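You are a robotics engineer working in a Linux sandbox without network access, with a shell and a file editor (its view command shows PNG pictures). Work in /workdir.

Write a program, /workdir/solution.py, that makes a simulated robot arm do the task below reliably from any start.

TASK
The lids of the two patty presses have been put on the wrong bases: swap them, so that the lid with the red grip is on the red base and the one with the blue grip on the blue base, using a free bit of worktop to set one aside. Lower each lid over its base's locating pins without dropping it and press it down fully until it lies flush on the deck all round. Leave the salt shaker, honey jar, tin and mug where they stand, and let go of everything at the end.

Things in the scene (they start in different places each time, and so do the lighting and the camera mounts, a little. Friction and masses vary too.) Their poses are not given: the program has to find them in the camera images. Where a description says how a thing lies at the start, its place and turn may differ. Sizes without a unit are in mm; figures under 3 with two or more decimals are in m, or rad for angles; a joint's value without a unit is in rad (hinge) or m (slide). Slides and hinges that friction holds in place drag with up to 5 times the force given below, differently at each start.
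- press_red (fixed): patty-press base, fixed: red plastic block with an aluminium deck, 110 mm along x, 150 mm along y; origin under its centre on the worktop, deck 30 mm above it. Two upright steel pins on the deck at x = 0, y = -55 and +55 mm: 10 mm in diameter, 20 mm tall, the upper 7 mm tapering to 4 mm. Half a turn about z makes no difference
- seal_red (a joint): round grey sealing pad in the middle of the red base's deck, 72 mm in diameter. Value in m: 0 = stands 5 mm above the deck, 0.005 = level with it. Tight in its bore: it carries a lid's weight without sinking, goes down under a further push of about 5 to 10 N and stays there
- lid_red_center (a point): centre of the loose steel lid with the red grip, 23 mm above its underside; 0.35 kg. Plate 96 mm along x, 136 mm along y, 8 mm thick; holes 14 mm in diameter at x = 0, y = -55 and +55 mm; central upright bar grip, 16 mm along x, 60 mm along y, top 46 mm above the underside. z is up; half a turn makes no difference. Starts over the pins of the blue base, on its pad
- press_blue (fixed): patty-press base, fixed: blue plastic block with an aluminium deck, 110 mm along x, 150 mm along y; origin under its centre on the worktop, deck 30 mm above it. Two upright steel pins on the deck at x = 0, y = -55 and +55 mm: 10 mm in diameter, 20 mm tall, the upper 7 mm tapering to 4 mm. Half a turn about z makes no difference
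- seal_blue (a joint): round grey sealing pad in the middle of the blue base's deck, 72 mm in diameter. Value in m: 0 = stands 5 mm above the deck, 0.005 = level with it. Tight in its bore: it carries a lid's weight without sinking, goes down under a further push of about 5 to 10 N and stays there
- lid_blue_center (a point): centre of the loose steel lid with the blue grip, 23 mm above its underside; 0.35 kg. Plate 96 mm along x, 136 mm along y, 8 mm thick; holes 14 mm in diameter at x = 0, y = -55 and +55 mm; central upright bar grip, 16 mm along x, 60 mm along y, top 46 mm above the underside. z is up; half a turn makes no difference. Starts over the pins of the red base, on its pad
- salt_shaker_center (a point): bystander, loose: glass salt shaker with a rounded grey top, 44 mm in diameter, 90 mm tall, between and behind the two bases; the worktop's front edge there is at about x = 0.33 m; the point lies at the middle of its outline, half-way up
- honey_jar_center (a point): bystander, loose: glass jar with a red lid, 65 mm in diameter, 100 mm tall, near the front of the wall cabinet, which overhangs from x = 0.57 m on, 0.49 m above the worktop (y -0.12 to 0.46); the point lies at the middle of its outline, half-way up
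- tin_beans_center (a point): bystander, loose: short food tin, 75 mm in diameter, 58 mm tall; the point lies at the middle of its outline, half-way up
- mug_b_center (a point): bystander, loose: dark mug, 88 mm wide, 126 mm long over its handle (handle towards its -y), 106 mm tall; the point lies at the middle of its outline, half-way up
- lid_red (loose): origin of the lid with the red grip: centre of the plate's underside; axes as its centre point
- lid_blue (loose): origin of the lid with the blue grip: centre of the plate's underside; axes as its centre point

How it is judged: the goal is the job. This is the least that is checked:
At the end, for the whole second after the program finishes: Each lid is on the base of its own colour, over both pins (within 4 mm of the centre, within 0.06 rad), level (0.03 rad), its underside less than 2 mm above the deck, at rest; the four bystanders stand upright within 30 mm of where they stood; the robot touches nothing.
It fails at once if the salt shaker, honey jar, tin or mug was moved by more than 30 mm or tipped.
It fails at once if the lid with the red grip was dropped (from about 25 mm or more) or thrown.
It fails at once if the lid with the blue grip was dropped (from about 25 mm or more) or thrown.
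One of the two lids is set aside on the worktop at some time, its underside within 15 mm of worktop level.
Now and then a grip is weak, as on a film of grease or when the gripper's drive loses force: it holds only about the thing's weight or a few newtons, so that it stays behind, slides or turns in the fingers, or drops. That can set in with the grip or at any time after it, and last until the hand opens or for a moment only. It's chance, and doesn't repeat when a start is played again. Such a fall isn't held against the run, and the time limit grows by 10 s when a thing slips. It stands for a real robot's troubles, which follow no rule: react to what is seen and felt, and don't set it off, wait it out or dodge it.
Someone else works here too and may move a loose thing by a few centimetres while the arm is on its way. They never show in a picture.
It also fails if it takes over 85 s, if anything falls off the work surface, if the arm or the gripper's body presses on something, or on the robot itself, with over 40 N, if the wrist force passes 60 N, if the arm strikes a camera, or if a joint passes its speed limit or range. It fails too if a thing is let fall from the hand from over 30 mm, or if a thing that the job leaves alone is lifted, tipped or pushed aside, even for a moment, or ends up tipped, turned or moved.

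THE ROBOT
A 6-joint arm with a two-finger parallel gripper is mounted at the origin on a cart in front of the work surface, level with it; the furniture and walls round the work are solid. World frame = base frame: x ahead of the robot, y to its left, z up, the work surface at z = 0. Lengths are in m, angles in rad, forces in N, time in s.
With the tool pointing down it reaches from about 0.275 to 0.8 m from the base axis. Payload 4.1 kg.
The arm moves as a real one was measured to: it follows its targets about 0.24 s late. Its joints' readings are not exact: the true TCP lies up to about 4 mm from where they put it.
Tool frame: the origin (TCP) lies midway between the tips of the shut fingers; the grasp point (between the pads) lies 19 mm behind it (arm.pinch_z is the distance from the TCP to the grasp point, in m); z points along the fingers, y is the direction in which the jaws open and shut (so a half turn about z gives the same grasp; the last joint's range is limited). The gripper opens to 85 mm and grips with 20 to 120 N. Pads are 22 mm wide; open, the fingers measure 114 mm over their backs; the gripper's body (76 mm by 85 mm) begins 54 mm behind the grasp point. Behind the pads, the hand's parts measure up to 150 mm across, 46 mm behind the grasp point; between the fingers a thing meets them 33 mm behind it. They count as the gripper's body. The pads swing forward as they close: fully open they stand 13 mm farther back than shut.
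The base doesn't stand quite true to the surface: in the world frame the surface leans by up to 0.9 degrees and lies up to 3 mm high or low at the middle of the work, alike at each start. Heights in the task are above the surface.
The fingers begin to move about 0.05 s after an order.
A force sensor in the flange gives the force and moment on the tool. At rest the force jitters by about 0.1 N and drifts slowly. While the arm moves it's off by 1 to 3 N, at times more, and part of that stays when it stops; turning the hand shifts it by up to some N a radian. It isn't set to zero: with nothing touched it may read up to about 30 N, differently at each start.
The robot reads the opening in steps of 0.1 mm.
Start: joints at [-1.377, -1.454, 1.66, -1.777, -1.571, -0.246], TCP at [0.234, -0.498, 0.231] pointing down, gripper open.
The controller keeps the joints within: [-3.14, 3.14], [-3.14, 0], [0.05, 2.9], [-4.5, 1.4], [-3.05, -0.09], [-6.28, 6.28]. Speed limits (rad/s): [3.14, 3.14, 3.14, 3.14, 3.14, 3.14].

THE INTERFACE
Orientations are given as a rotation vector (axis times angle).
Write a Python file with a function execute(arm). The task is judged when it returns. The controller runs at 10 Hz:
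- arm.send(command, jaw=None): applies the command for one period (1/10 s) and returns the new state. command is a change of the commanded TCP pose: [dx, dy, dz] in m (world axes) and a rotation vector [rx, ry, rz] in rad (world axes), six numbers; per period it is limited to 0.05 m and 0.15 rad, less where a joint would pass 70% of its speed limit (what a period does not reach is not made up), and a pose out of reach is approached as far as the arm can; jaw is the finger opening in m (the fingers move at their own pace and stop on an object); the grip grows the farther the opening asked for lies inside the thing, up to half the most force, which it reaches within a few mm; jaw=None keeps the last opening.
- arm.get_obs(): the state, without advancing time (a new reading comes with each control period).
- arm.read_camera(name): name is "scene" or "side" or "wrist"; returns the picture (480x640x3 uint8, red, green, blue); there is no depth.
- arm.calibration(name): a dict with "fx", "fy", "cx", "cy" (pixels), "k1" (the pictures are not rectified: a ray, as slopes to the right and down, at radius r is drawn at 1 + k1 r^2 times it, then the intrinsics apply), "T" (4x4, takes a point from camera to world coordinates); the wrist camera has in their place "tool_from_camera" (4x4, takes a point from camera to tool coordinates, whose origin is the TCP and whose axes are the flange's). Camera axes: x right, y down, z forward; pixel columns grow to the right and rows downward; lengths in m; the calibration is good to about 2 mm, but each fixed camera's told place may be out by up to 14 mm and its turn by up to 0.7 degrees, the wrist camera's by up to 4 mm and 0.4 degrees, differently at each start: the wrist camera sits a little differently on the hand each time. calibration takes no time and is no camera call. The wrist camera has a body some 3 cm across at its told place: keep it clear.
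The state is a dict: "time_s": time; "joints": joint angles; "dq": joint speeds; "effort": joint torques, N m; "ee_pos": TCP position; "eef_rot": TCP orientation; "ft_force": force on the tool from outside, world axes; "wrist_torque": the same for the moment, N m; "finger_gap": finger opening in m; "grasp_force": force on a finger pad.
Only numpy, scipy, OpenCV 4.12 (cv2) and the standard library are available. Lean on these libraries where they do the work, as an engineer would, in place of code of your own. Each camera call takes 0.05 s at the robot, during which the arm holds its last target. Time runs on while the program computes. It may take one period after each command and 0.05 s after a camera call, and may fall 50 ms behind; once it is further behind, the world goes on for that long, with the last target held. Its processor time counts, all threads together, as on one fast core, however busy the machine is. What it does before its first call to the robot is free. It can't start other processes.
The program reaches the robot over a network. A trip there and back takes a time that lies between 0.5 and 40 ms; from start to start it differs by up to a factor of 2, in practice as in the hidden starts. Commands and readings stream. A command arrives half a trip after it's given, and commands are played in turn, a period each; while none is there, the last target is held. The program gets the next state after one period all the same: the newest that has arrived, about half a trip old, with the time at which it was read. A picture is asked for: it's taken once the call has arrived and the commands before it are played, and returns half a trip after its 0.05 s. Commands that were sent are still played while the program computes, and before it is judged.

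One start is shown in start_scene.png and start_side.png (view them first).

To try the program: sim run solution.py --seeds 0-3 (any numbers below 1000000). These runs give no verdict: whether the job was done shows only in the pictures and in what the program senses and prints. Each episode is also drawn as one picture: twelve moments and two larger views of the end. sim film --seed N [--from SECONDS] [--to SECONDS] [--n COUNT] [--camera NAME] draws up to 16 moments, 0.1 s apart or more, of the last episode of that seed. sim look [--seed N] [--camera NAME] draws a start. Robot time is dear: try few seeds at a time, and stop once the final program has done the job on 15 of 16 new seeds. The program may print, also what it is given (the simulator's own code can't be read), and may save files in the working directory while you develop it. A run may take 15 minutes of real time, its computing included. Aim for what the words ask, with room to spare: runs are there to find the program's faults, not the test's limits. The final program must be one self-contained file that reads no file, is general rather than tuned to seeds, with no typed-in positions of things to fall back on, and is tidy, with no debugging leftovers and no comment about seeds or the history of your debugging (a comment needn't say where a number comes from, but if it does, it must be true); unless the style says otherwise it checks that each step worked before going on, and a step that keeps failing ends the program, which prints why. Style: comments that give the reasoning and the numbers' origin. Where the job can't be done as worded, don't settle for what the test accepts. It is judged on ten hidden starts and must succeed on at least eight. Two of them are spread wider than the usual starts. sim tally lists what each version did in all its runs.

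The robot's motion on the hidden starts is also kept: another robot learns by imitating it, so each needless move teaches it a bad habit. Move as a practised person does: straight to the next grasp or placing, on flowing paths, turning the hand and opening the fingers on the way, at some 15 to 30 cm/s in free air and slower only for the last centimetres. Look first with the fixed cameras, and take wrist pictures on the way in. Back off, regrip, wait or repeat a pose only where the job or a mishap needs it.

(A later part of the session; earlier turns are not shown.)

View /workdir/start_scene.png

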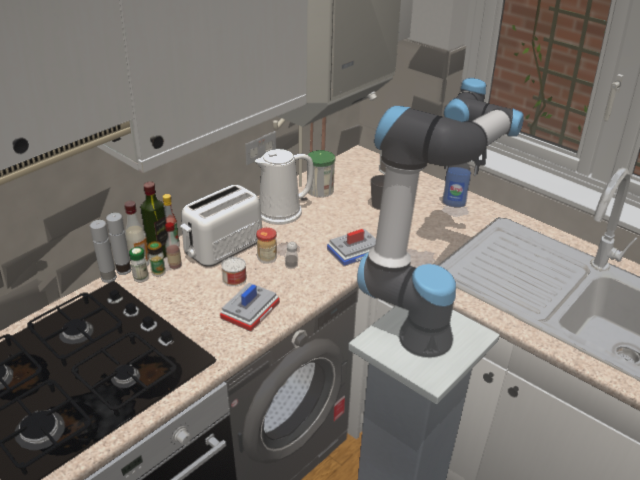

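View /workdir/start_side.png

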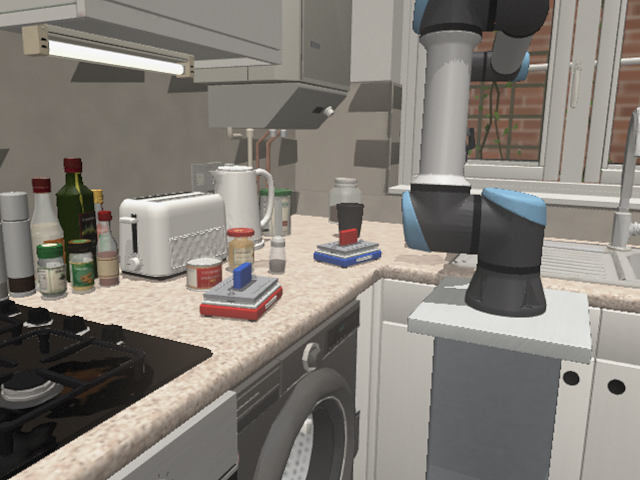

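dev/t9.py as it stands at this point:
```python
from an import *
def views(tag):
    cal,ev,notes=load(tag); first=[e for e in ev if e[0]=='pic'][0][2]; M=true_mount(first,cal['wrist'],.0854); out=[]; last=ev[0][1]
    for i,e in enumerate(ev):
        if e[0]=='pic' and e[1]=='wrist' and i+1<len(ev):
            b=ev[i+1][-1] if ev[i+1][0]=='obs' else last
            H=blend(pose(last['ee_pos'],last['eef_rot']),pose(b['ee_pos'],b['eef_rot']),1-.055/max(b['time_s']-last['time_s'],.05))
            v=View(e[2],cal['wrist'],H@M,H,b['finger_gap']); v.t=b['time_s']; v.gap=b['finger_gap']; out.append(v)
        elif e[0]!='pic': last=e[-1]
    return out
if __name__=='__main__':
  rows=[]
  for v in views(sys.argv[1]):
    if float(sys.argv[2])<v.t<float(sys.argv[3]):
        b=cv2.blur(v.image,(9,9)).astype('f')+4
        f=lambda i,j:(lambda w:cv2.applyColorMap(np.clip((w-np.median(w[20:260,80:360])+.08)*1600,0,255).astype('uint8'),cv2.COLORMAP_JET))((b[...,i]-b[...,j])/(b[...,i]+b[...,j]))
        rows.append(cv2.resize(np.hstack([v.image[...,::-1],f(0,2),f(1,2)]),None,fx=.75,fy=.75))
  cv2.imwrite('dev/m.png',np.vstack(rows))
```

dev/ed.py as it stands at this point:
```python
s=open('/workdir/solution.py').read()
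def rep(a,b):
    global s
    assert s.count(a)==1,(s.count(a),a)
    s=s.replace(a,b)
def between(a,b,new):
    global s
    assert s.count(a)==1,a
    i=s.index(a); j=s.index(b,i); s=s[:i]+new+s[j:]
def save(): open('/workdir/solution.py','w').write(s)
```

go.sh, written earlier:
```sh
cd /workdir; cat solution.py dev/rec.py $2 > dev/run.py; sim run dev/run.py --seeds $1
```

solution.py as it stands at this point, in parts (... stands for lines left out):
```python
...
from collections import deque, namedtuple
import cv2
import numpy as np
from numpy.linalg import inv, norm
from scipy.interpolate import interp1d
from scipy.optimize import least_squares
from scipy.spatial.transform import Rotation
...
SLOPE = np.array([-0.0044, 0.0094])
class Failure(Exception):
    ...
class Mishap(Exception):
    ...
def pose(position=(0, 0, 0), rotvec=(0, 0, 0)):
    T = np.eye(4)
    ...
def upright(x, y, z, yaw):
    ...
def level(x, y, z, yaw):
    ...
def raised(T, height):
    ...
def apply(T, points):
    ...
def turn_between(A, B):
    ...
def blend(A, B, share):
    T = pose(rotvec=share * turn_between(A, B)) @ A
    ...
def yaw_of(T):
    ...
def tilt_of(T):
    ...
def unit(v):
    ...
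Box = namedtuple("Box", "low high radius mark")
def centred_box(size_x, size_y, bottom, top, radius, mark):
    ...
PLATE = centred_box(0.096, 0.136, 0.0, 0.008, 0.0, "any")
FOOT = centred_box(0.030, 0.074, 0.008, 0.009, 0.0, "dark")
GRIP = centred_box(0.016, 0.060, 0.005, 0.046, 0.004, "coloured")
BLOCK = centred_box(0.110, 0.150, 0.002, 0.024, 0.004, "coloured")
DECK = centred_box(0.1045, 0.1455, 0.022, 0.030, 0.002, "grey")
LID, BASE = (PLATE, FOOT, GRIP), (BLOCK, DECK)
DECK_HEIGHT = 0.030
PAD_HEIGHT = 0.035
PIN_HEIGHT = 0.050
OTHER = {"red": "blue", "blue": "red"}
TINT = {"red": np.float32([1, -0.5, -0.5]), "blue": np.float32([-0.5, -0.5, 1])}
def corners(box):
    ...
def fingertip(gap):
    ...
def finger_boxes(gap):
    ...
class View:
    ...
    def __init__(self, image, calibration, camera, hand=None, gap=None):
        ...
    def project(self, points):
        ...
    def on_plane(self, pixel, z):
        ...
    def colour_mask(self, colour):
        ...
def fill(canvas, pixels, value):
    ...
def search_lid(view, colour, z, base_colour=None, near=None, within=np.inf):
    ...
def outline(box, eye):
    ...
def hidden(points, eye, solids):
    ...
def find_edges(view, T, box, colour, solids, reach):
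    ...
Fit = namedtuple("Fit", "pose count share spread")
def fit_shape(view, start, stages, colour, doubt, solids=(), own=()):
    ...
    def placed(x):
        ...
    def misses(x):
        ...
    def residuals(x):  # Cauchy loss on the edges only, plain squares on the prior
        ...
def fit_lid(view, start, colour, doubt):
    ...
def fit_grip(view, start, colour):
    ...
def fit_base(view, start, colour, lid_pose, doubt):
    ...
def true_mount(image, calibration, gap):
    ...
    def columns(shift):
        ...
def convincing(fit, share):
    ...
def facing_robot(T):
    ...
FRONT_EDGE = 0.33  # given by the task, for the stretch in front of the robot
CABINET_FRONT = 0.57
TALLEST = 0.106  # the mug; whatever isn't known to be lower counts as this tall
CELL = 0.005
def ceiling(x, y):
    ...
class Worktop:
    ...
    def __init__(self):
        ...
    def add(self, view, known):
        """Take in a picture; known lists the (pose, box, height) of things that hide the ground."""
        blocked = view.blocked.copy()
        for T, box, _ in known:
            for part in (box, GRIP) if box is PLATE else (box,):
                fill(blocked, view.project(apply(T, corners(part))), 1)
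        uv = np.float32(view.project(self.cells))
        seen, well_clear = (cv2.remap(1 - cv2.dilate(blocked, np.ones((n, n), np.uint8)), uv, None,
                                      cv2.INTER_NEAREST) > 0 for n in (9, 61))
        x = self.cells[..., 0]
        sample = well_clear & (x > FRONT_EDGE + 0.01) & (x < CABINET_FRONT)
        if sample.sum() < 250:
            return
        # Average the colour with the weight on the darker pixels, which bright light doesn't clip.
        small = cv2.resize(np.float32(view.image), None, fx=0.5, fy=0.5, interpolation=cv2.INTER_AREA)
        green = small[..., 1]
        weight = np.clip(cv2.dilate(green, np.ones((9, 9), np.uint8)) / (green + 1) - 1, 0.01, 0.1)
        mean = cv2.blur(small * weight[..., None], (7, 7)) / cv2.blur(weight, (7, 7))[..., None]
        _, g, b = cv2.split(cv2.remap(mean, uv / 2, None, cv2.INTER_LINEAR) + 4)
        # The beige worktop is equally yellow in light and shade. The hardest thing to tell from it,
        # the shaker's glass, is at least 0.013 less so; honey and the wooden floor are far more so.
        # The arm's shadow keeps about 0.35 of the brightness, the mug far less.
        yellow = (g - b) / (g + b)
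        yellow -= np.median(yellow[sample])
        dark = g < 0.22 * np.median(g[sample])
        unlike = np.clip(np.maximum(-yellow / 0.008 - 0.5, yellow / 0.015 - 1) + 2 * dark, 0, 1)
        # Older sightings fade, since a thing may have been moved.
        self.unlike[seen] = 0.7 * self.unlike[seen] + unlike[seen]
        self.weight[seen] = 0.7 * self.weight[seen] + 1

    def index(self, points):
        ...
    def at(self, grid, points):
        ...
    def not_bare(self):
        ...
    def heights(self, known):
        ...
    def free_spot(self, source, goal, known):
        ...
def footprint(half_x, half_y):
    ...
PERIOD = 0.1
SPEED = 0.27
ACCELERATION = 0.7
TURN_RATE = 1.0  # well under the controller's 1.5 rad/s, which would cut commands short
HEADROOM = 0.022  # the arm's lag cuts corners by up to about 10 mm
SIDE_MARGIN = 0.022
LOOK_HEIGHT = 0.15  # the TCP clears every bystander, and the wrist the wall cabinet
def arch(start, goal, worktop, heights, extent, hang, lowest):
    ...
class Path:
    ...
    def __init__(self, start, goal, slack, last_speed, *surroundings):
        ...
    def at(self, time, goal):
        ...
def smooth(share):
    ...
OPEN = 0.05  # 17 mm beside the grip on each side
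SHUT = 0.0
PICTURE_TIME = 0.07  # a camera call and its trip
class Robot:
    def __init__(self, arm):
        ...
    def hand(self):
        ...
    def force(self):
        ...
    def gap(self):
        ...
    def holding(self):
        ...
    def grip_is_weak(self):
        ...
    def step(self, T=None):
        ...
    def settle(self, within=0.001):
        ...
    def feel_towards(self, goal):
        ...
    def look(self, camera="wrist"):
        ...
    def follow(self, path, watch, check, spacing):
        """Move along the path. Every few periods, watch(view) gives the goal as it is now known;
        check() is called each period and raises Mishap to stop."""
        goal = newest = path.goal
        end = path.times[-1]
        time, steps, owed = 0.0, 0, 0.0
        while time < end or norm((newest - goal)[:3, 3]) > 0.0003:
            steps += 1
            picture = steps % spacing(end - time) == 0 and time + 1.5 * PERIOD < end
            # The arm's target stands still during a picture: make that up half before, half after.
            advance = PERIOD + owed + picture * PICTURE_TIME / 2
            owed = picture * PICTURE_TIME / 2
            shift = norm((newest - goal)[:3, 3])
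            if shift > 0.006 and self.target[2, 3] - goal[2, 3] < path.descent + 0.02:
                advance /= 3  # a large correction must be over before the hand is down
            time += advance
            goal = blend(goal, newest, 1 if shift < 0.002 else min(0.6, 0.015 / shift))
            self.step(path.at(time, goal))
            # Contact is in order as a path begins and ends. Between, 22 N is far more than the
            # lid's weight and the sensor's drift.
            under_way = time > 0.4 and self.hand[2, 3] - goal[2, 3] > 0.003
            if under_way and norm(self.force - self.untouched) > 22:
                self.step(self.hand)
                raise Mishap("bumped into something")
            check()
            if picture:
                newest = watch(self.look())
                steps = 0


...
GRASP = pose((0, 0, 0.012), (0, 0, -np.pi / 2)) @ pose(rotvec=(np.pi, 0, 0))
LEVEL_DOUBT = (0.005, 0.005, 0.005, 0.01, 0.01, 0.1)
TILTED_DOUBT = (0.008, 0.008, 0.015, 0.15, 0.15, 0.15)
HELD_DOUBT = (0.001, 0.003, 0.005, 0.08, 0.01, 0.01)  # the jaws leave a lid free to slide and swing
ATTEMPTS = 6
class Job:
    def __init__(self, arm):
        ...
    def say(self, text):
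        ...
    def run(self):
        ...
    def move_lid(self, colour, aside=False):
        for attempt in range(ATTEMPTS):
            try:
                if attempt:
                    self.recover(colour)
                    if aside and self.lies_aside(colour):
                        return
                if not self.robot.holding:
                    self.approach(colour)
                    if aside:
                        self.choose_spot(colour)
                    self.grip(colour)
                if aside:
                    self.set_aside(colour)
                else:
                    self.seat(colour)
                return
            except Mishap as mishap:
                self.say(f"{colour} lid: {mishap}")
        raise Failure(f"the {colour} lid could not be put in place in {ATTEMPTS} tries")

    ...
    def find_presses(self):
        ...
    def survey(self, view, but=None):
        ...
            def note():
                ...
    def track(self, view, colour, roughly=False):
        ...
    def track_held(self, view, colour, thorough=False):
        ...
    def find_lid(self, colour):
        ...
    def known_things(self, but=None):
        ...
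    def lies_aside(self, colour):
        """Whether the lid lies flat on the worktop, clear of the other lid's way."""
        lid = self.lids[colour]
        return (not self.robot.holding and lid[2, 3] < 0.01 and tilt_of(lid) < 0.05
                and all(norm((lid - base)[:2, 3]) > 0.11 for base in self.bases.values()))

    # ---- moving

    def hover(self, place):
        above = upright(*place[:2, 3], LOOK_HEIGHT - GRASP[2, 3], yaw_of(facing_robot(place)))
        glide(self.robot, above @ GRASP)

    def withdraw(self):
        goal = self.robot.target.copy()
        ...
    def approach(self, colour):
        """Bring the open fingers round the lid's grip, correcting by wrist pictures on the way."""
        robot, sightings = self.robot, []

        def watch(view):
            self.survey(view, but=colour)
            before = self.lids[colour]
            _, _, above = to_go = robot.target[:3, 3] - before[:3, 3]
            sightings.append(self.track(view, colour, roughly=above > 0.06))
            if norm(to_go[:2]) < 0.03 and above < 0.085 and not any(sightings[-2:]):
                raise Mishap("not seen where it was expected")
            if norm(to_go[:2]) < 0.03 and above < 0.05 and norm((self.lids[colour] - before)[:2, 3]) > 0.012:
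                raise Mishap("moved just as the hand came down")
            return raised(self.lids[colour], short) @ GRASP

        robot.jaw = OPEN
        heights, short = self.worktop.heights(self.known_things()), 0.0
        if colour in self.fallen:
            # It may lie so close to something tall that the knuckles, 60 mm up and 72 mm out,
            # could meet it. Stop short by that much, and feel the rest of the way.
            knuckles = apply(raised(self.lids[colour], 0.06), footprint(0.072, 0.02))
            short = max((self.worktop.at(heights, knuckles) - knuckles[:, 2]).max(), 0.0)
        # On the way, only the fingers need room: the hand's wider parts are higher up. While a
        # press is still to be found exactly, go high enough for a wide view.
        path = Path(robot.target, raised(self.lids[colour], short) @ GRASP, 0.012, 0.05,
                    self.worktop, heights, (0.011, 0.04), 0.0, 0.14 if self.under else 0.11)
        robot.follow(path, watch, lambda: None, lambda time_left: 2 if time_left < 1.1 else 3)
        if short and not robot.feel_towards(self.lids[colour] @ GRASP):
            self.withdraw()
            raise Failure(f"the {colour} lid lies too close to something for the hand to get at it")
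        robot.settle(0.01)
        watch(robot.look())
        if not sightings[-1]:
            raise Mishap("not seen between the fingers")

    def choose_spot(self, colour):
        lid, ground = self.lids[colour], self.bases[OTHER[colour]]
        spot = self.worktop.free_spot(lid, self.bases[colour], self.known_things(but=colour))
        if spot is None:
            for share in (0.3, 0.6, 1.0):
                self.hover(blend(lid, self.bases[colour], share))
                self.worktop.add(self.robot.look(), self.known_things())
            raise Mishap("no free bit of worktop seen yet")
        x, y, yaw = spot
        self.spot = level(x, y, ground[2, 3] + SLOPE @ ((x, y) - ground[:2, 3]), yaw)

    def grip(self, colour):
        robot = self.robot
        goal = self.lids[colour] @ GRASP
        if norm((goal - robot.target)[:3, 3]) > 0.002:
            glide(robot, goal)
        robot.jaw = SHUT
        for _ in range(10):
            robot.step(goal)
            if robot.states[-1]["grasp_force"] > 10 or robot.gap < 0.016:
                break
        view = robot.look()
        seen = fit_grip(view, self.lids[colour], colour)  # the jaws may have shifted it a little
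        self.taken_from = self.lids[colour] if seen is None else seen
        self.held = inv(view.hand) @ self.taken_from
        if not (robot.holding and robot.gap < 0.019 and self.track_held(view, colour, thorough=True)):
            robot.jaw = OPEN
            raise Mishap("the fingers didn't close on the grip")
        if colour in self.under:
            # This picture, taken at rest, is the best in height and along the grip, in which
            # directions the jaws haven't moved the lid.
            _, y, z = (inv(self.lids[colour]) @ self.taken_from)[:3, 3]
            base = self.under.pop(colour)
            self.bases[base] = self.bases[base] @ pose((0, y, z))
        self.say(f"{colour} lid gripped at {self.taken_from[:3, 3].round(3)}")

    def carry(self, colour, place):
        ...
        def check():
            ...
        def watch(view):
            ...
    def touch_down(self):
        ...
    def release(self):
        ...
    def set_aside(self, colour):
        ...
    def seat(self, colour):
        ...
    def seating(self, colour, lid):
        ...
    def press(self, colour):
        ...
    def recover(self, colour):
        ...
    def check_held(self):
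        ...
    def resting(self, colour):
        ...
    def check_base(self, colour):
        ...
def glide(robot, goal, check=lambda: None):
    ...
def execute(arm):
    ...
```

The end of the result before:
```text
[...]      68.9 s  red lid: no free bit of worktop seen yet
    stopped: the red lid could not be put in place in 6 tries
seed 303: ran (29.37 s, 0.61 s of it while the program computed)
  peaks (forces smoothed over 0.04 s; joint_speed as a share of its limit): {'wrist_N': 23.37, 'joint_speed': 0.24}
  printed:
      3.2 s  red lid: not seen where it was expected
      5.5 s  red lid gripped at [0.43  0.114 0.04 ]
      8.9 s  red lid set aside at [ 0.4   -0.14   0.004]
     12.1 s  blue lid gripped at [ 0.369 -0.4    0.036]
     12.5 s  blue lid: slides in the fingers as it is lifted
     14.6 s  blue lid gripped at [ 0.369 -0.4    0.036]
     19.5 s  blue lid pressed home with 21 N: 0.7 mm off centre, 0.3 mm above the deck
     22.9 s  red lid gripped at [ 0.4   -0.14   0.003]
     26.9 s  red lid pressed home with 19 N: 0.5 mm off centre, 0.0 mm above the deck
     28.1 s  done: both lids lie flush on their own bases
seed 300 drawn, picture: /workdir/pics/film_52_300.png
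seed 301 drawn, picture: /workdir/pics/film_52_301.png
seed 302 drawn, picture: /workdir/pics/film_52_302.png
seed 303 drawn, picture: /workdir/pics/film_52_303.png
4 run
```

```bash
cd /workdir && sed 's/>45/>12/' dev/short.py > dev/short12.py; bash dev/go.sh 302,303 dev/short12.py | tee dev/out.txt; T=$(grep -o 'tag [0-9]*' dev/out.txt | cut -c5-); python3 dev/an.py m $T; sed -n 30,70p dev/an.py; cat dev/t11.py
```

View /workdir/pics/film_52_302.png

View /workdir/dev/w.png

```text
seed 302: ran (13.42 s, 0.53 s of it while the program computed)
  peaks (forces smoothed over 0.04 s; joint_speed as a share of its limit): {'wrist_N': 1.34, 'joint_speed': 0.28}
  printed:
    tag 408383
     11.3 s  red lid: no free bit of worktop seen yet
    stopped: dev time cap
seed 303: ran (13.45 s, 0.6 s of it while the program computed)
  peaks (forces smoothed over 0.04 s; joint_speed as a share of its limit): {'wrist_N': 4.55, 'joint_speed': 0.24}
  printed:
    tag 534247
      3.2 s  red lid: not seen where it was expected
      5.6 s  red lid gripped at [0.43  0.114 0.04 ]
      8.9 s  red lid set aside at [ 0.4   -0.14   0.004]
     12.1 s  blue lid gripped at [ 0.369 -0.4    0.036]
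    stopped: dev time cap
seed 302 drawn, picture: /workdir/pics/film_54_302.png
seed 303 drawn, picture: /workdir/pics/film_54_303.png
2 run
    for t in times:
        q=min(P,key=lambda p:abs(p[0]-t)); im=q[1][...,::-1].copy(); cv2.putText(im,'%.2f'%q[0],(5,25),0,.8,(0,255,0),2); ims.append(im)
    while len(ims)%3: ims.append(ims[0]*0)
    cv2.imwrite(f,np.vstack([np.hstack(ims[i:i+3]) for i in range(0,len(ims),3)]))
def maps(tags,f='dev/w.png'):
    W=Worktop(); out=[]
    for tag in tags:
        notes=load(tag)[2]; n=[x for x in notes if x[0]=='spot'][0]; ps=[x for x in notes if x[0]=='path']
        a=np.dstack([n[2]*120+(n[1]==0)*40,np.uint8(n[3]*2000),np.uint8(n[3]*2000)]).astype('uint8'); b=cv2.cvtColor(np.uint8(ps[-1][3]*2000),cv2.COLOR_GRAY2BGR)
        a=cv2.resize(a,None,fx=2,fy=2,interpolation=0); b=cv2.resize(b,None,fx=2,fy=2,interpolation=0)
        if n[4] is not None: cv2.polylines(a,[cv2.convexHull(np.int32(W.index(apply(upright(n[4][0],n[4][1],0,n[4][2]),corners(PLATE)))[:,::-1]*2))],True,(0,0,255),1)
        for k,q in enumerate(ps): cv2.polylines(b,[np.int32(W.index(q[1])[:,::-1]*2)],False,(0,0,255) if k%2 else (0,255,0),1)
        o=np.hstack([a[::-1,::-1],b[::-1,::-1]]).copy(); cv2.putText(o,tag+' '+' '.join('%.0f'%(q[1][:,2].max()*1e3) for q in ps),(5,20),0,.6,(0,0,255),2); out.append(o)
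    if len(out)>4:
        if len(out)%2: out.append(out[0]*0)
        out=[np.hstack(out[i:i+2]) for i in range(0,len(out),2)]
    cv2.imwrite(f,np.vstack(out))
if __name__=='__main__':
    c=sys.argv[1]
    if c=='t': timeline(sys.argv[2],float(sys.argv[3]),float(sys.argv[4]))
    if c=='s': sheet(sys.argv[2],[float(x) for x in sys.argv[3:]])
    if c=='m': maps(sys.argv[2:])
def travel(tag):
    "kinematic check of each press: hand height at first pad contact and at the stop"
    ev=load(tag)[1]; S=[(e[3],e[2]) for e in ev if e[0]=='send']; out=[]
    for i in range(1,len(S)):
        if S[i][1]==OPEN and S[i-1][1]==SHUT and S[i-1][0]['finger_gap']>.01:
            z=np.array([s[0]['ee_pos'][2] for s in S[:i]])*1e3; F=np.array([s[0]['ft_force'][2] for s in S[:i]]); k=np.where(z>z[-1]+14)[0][-1]
            F=F-np.median(F[k-3:k+1]); c=k+np.where(F[k:]<4)[0][-1]
            if c+1<len(z): out.append('z %.1f travel %.1f..%.1f drag %.0f end %.0f t %.1f'%(z[-1],z[c+1]-z[-1],z[c]-z[-1],np.median(F[c+1:]),F[-1],S[i][0]['time_s']-S[c][0]['time_s']))
    print(tag,' | '.join(out))
if __name__=='__main__' and sys.argv[1]=='k':
    for t in sys.argv[2:]: travel(t)
from t9 import *
import solution,time
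tags=sys.argv[1:]; out=[]
for tag in tags:
    cal,ev,notes=load(tag); J=Job.__new__(Job)
    class R:
        def look(s,n): return View([e for e in ev if e[0]=='pic' and e[1]==n][0][2],cal[n],cal[n]['T'])
    class Ch:
        def append(s,f): f()
    V=views(tag); r=R(); r.chores=Ch(); r.first_view=V[0]; r.states=[{'time_s':0}]
    orig=solution.Robot; solution.Robot=lambda a:r; J.__init__(None); solution.Robot=orig
    J.find_presses(); sp=[n for n in notes if n[0]=='spot'][0]; first=min(J.lids,key=lambda c:norm((J.lids[c]-sp[5][0])[:2,3]))
    tt=0
    for v in V[1:]:
        t=time.process_time(); J.track(v,first); t1=time.process_time(); J.survey(v,but=first); tt=max(tt,time.process_time()-t1)
        if v.hand[2,3]<.07: break
    W=J.worktop; K=J.known_things(but=first); t=time.process_time(); s=W.free_spot(J.lids[first],J.bases[first],K); print(tag,first,s and np.array(s)*100,'%.3f %.3f'%(tt,time.process_time()-t))
    u=np.where(W.weight>0,W.unlike/np.maximum(W.weight,1),.6); a=cv2.cvtColor(np.uint8(u*255),cv2.COLOR_GRAY2BGR); a[W.weight==0]=(80,0,0); h=W.heights(K)
    b=np.dstack([W.not_bare()*120,np.uint8(h*2000),np.uint8(h*2000)]).astype('uint8')
    a,b=[cv2.resize(i,None,fx=2,fy=2,interpolation=0) for i in (a,b)]
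    if s: 
      for i in (a,b): cv2.polylines(i,[cv2.convexHull(np.int32(W.index(apply(upright(s[0],s[1],0,s[2]),corners(PLATE)))[:,::-1]*2))],True,(0,0,255),1)
    o=np.hstack([a[::-1,::-1][20:260,40:],b[::-1,::-1][20:260,40:]]).copy(); cv2.putText(o,tag,(5,20),0,.6,(0,0,255),2); out.append(o)
if len(out)%2: out.append(out[0]*0)
cv2.imwrite('dev/w.png',np.vstack([np.hstack(out[i:i+2]) for i in range(0,len(out),2)]))
```

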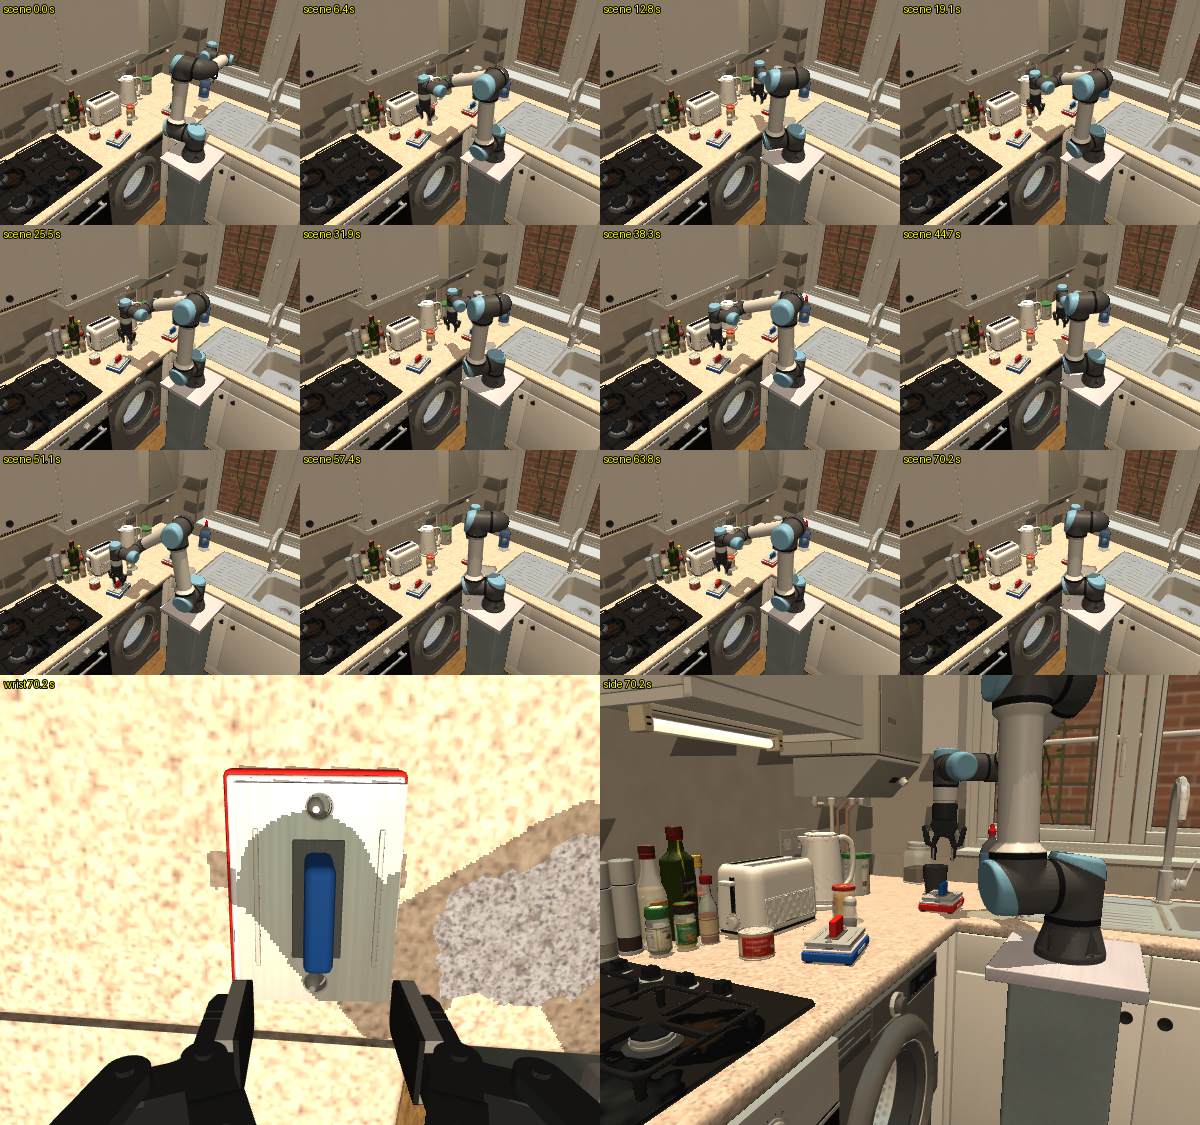

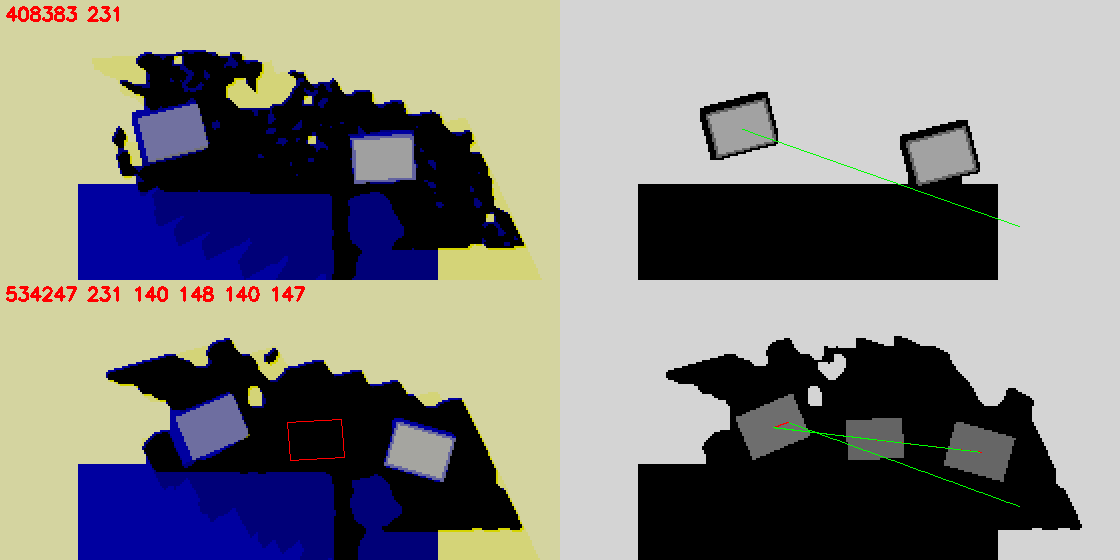

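```bash
cd /workdir && cat > dev/t19.py <<'E'
from t9 import *
V=views('408383'); rows=[]
for t in (2.2,2.9,3.3,3.7):
    v=min(V,key=lambda v:abs(v.t-t)); im=v.image
    print(v.t,np.percentile(im[20:200,250:600].reshape(-1,3),[5,25,50,75,95],axis=0).T)
    small = cv2.resize(np.float32(im), None, fx=0.5, fy=0.5, interpolation=cv2.INTER_AREA)
    green = small[..., 1]
    weight = np.clip(cv2.dilate(green, np.ones((9, 9), np.uint8)) / (green + 1) - 1, 0.01, 0.1)
    mean = cv2.blur(small * weight[..., None], (7, 7)) / cv2.blur(weight, (7, 7))[..., None]+4
    y=(mean[...,1]-mean[...,2])/(mean[...,1]+mean[...,2]); print(np.percentile(y[10:100,125:300],[5,25,50,75,95])*1e3)
    f=lambda w:cv2.resize(cv2.applyColorMap(np.clip((w-np.median(w[10:100,125:300])+.05)*2550,0,255).astype('uint8'),cv2.COLORMAP_JET),(640,480))
    rows.append(np.hstack([im[...,::-1],f(y),cv2.cvtColor(im[...,2],cv2.COLOR_GRAY2BGR)]))
cv2.imwrite('dev/m.png',cv2.resize(np.vstack(rows),None,fx=.8,fy=.8))
E
python3 dev/t19.py; python3 dev/an.py t 534247 2 4.3
```

View /workdir/dev/m.png

```text
2.05 [[ 81. 119. 156. 159. 161.]
 [ 86. 112. 151. 166. 168.]
 [ 85. 112. 136. 152. 175.]]
[-23.8   2.3  29.4  59.5  65.9]
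2.8083 [[ 32. 101. 156. 159. 161.]
 [ 34.  91. 150. 166. 168.]
 [ 33.  80. 131. 148. 159.]]
[14.6 47.9 59.5 63.5 76.2]
3.1833 [[ 27. 106. 148. 152. 153.]
 [ 29.  95. 139. 157. 160.]
 [ 28.  83. 122. 140. 149.]]
[14.9 56.1 60.8 63.5 66.6]
3.85 [[ 90. 107. 116. 150. 152.]
 [ 80.  96. 105. 152. 158.]
 [ 73.  84.  94. 134. 145.]]
[-18.7  59.5  62.5  64.9  67.8]
2.00       track red False [444.6  81.6  35.    0.    0.   30. ] 
2.10 [ 362.1 -145.4  181.9] [ 341.4 -207.8  190.7] v278 F[-0.5 -0.1  0.2] gap 50.0 0
2.10       track blue False [ 369.2 -402.3   36.7    0.5    0.3  -16.2] [[-0.  -0.   0.3  8.5]]
2.20 [ 371.2 -120.3  178.3] [ 349.5 -185.3  187.5] v241 F[-0.2 -0.7  1.2] gap 50.0 0
2.30 [383.6 -86.4 173.6] [ 358.7 -160.4  184. ] v268 F[-0.8 -2.4  0.8] gap 50.0 0
2.38       track red False [444.6  81.6  35.    0.    0.   30. ] 
2.48 [395.9 -52.5 168.8] [ 375.2 -115.2  177.6] v277 F[-1.3  0.6  0.9] gap 50.0 0
2.48       track blue False [ 369.2 -402.3   36.7    0.5    0.3  -16.2] [[-0.  -0.   0.3  8.5]]
2.58 [405.  -27.3 165.3] [383.2 -92.7 174.4] v241 F[-0.2 -0.3 -0. ] gap 50.0 0
2.67 [414.2  -2.2 161.7] [392.4 -67.9 171. ] v267 F[-0.5  0.3  1. ] gap 50.0 0
2.77 [426.2  31.  153. ] [401.6 -42.6 167.4] v271 F[-0.8  0.4  0.2] gap 50.0 0
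2.86       track red False [444.6  81.6  35.    0.    0.   30. ] 
3.02 [437.2  61.3 136.3] [421.2  13.2 156.8] v248 F[-0.4  0.5  1.9] gap 50.0 0
3.02       track blue False [ 369.2 -402.3   36.7    0.5    0.3  -16.2] [[-0.  -0.   0.3  8.5]]
3.12 [444.   79.9 112.3] [427.1  29.4 151.1] v182 F[-0.6  0.4  2.1] gap 50.0 0
3.20       track red False [444.6  81.6  35.    0.    0.   30. ] 
3.30 [444.   79.9 126.9] [438.7  61.6 128.1] v225 F[-0.2  0.2 -0.8] gap 50.0 0
3.40 [444.   79.9 126.9] [441.3  71.2 123. ] v112 F[0.3 0.9 0. ] gap 50.0 0
3.50 [444.   79.9 126.9] [442.8  75.9 124.2] v 51 F[ 0.3 -0.3  0.3] gap 50.0 0
3.60 [444.   79.9 126.9] [443.5  78.1 125.5] v 26 F[ 0.1 -0.3  0.8] gap 50.0 0
3.68       track red True [431.2 113.7  41.    0.2   0.5  23.4] [[ 0.7  1.7 -0.5 91.9]]
3.87 [443.6  80.8 131.2] [443.9  79.7 126.7] v  8 F[-0.1 -0.6  0.3] gap 50.0 0
3.97 [439.8  91.5 139.3] [443.8  80.1 127.8] v 11 F[-0.8 -0.5 -0.2] gap 50.0 0
4.05       track red True [431.1 114.1  41.5   0.1   0.5  23.3] [[ 0.7  1.8 -0.5 91.2]]
4.15 [435.4 103.9 137.9] [441.7  86.3 134.5] v 51 F[ 0.3 -0.5  1.4] gap 50.0 0
4.15       track blue False [ 369.2 -402.3   36.7    0.5    0.3  -16.2] [[-0.  -0.   0.3  8.5]]
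4.25 [432.1 113.  120.5] [439.9  91.8 136.6] v 62 F[-0.1 -0.2  0.5] gap 50.0 0
```

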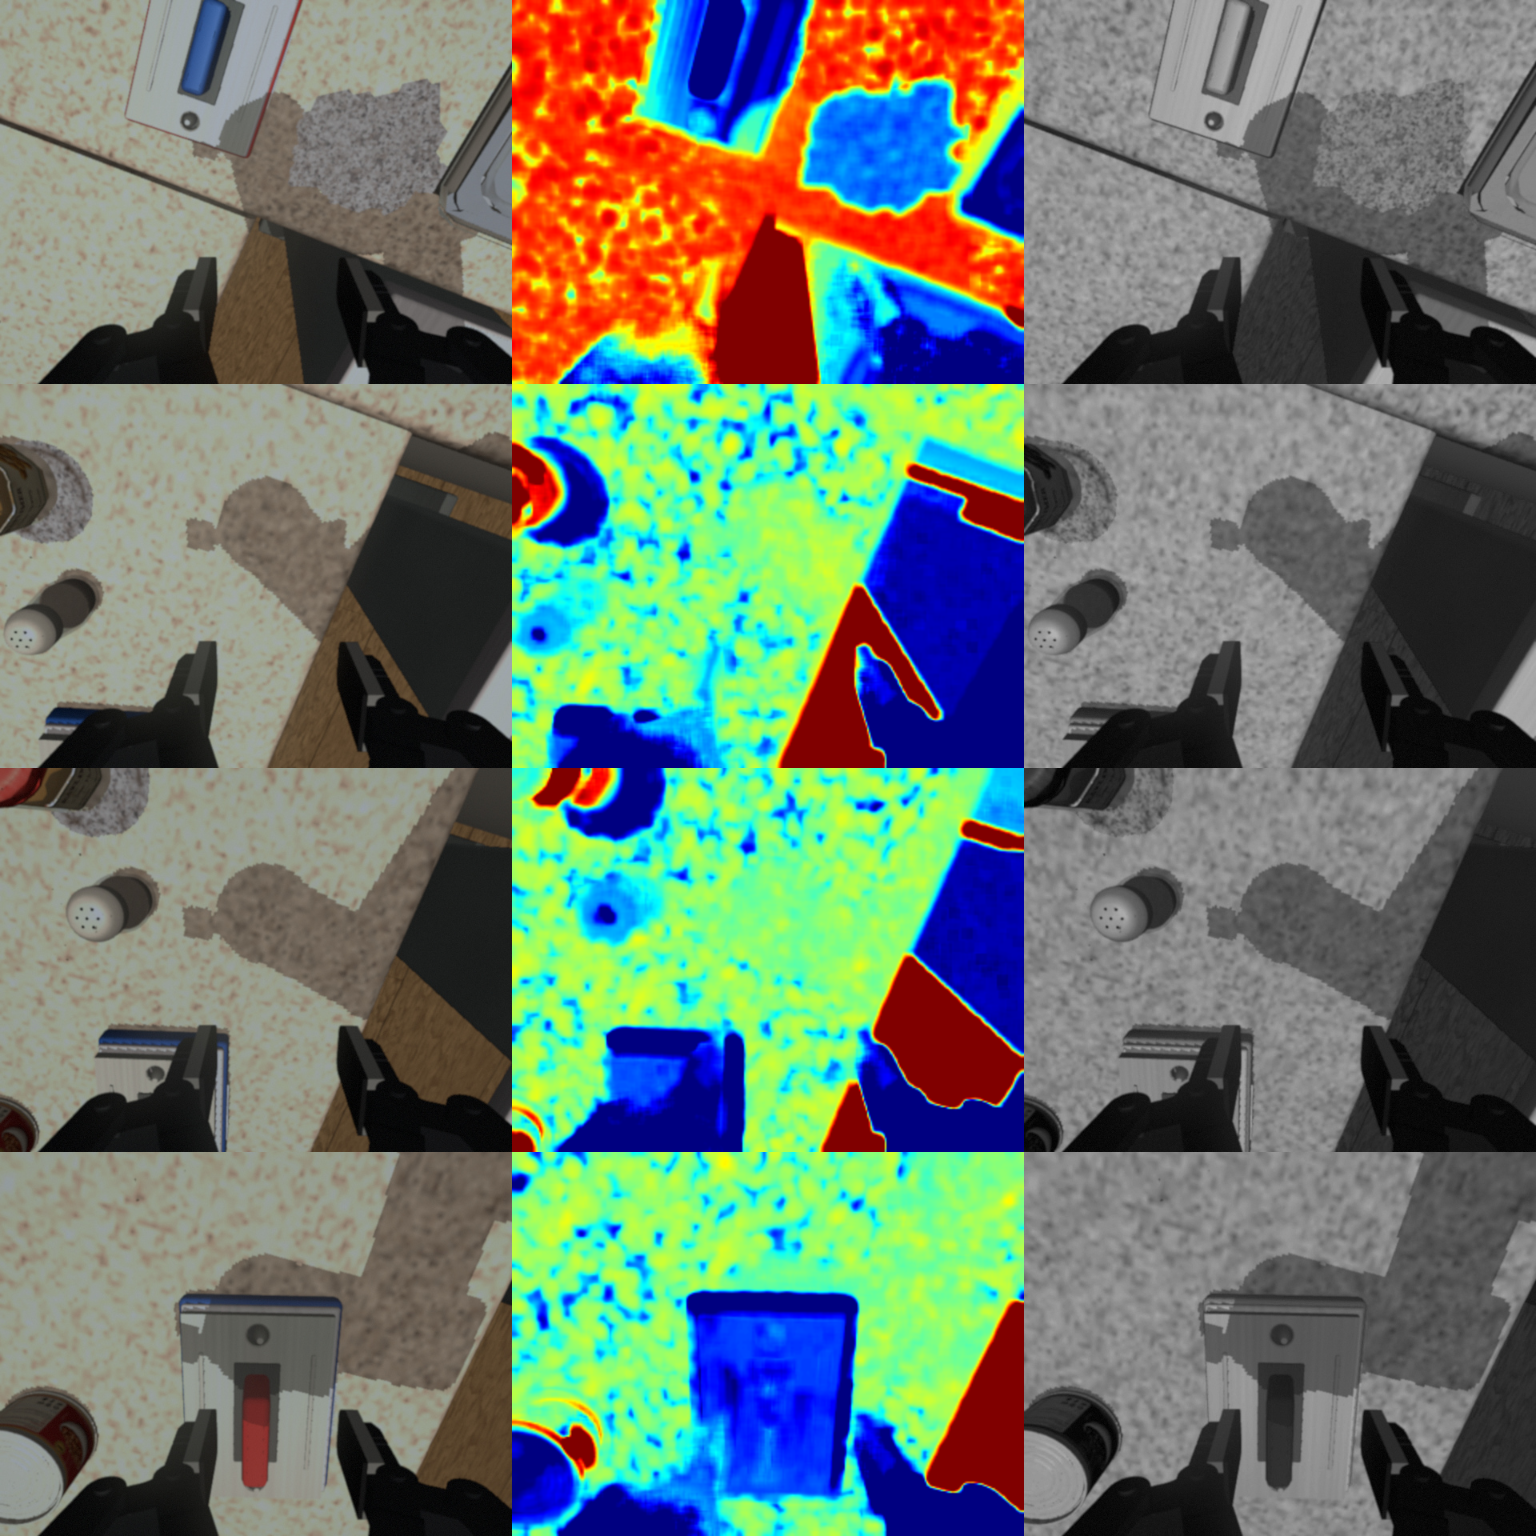

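```bash
cd /workdir/dev && cat > e13.py <<'E'
from ed import *
rep("""        yellow -= np.median(yellow[sample])
""","""        yellow -= np.median(yellow[sample])
        # Where even the darker pixels are clipped, the worktop loses up to 0.035 of its yellow.
        clipped = np.float32(green > 0.95 * np.percentile(green, 90))
        glare = cv2.remap(cv2.blur(clipped, (7, 7)), uv / 2, None, cv2.INTER_LINEAR) ** 2
        pale = -yellow - 0.035 * glare
""")
rep("np.maximum(-yellow / 0.008 - 0.5,","np.maximum(pale / 0.008 - 0.5,")
rep("""                    if aside:
                        self.choose_spot(colour)
""","""                    if aside and self.spot is None:
                        self.choose_spot(colour)
""")
between("    def choose_spot(self, colour):","    def grip(self, colour):",'''    def choose_spot(self, colour):
        """The way in has nearly always shown a free spot. If not, look along the worktop, as far
        as a lid's length beyond the other press, and come back."""
        lid, goal, ground = self.lids[colour], self.bases[colour], self.bases[OTHER[colour]]
        shares = [0.3, 0.6, 1.0, 1 + 0.14 / norm((goal - lid)[:2, 3])]
        while (spot := self.worktop.free_spot(lid, goal, self.known_things(but=colour))) is None:
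            if not shares:
                raise Failure("there is no free bit of worktop to be seen")
            self.hover(blend(lid, goal, shares.pop(0)))
            self.worktop.add(self.robot.look(), self.known_things())
        x, y, yaw = spot
        self.spot = level(x, y, ground[2, 3] + SLOPE @ ((x, y) - ground[:2, 3]), yaw)
        if norm((self.robot.target - lid)[:3, 3]) > 0.05:
            self.approach(colour)

''')
rep("""        \"\"\"Move along the path. Every few periods, watch(view) gives the goal as it is now known;
        check() is called each period and raises Mishap to stop.\"\"\"
""","""        \"\"\"Move along the path. Every few periods, watch(view) gives the goal as it is now known, or
        None to wait for the next picture; check() is called each period. Both may raise Mishap.\"\"\"
""")
rep("time, steps, owed = 0.0, 0, 0.0","time, steps, owed, waiting = 0.0, 0, 0.0, False")
rep("== 0 and time + 1.5 * PERIOD < end","== 0 and (waiting or time + 1.5 * PERIOD < end)")
rep("""                advance /= 3  # a large correction must be over before the hand is down
            time += advance
""","""                advance *= 0.003 / shift  # a large correction must be over before the hand is down
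            time += 0 if waiting else advance
""")
rep("""                newest = watch(self.look())
                steps = 0
""","""                seen = watch(self.look())
                waiting, steps = seen is None, 0
                newest = newest if waiting else seen
""")
rep("""        robot, sightings = self.robot, []

        def watch(view):
""","""        robot, sightings, waits = self.robot, [], 0

        def watch(view):
            nonlocal waits
""")
rep("""            if norm(to_go[:2]) < 0.03 and above < 0.085 and not any(sightings[-2:]):
                raise Mishap("not seen where it was expected")
""","""            if norm(to_go[:2]) < 0.03 and above < 0.115 and not any(sightings[-2:]):
                # The fingers may hide it until the lagging arm has caught up. Don't go down blind.
                waits += 1
                if waits > 2:
                    raise Mishap("not seen where it was expected")
                return None
""")
save()
E
python3 e13.py; cd ..; sed -i 's/def hover(self, place)/def hover(self, place)/' solution.py; python3 dev/t11.py 408383 534247 410279 671507 744610 571660 460210 594197 333075 382344 423592 424194
```

View /workdir/dev/w.png

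```text
408383 red [43.  -8.  24.4] 0.116 0.024
534247 red [ 40.  -14.    6.5] 0.058 0.020
410279 red [ 40.  -32.  -52.4] 0.013 0.019
671507 red [ 37.  -26.  -44.3] 0.012 0.030
744610 blue [ 45.  -12.  -19.5] 0.115 0.027
571660 blue [ 40.  -12.   21.5] 0.059 0.026
460210 red [41.  -7.  11.9] 0.076 0.024
594197 blue [39.   9.  -7.6] 0.075 0.034
333075 red [ 40. -31. -21.] 0.012 0.019
382344 red [ 44.    8.  -42.9] 0.103 0.029
423592 blue [ 41.    2.  -39.5] 0.100 0.027
424194 red [ 42.    4.  -24.2] 0.108 0.026
```

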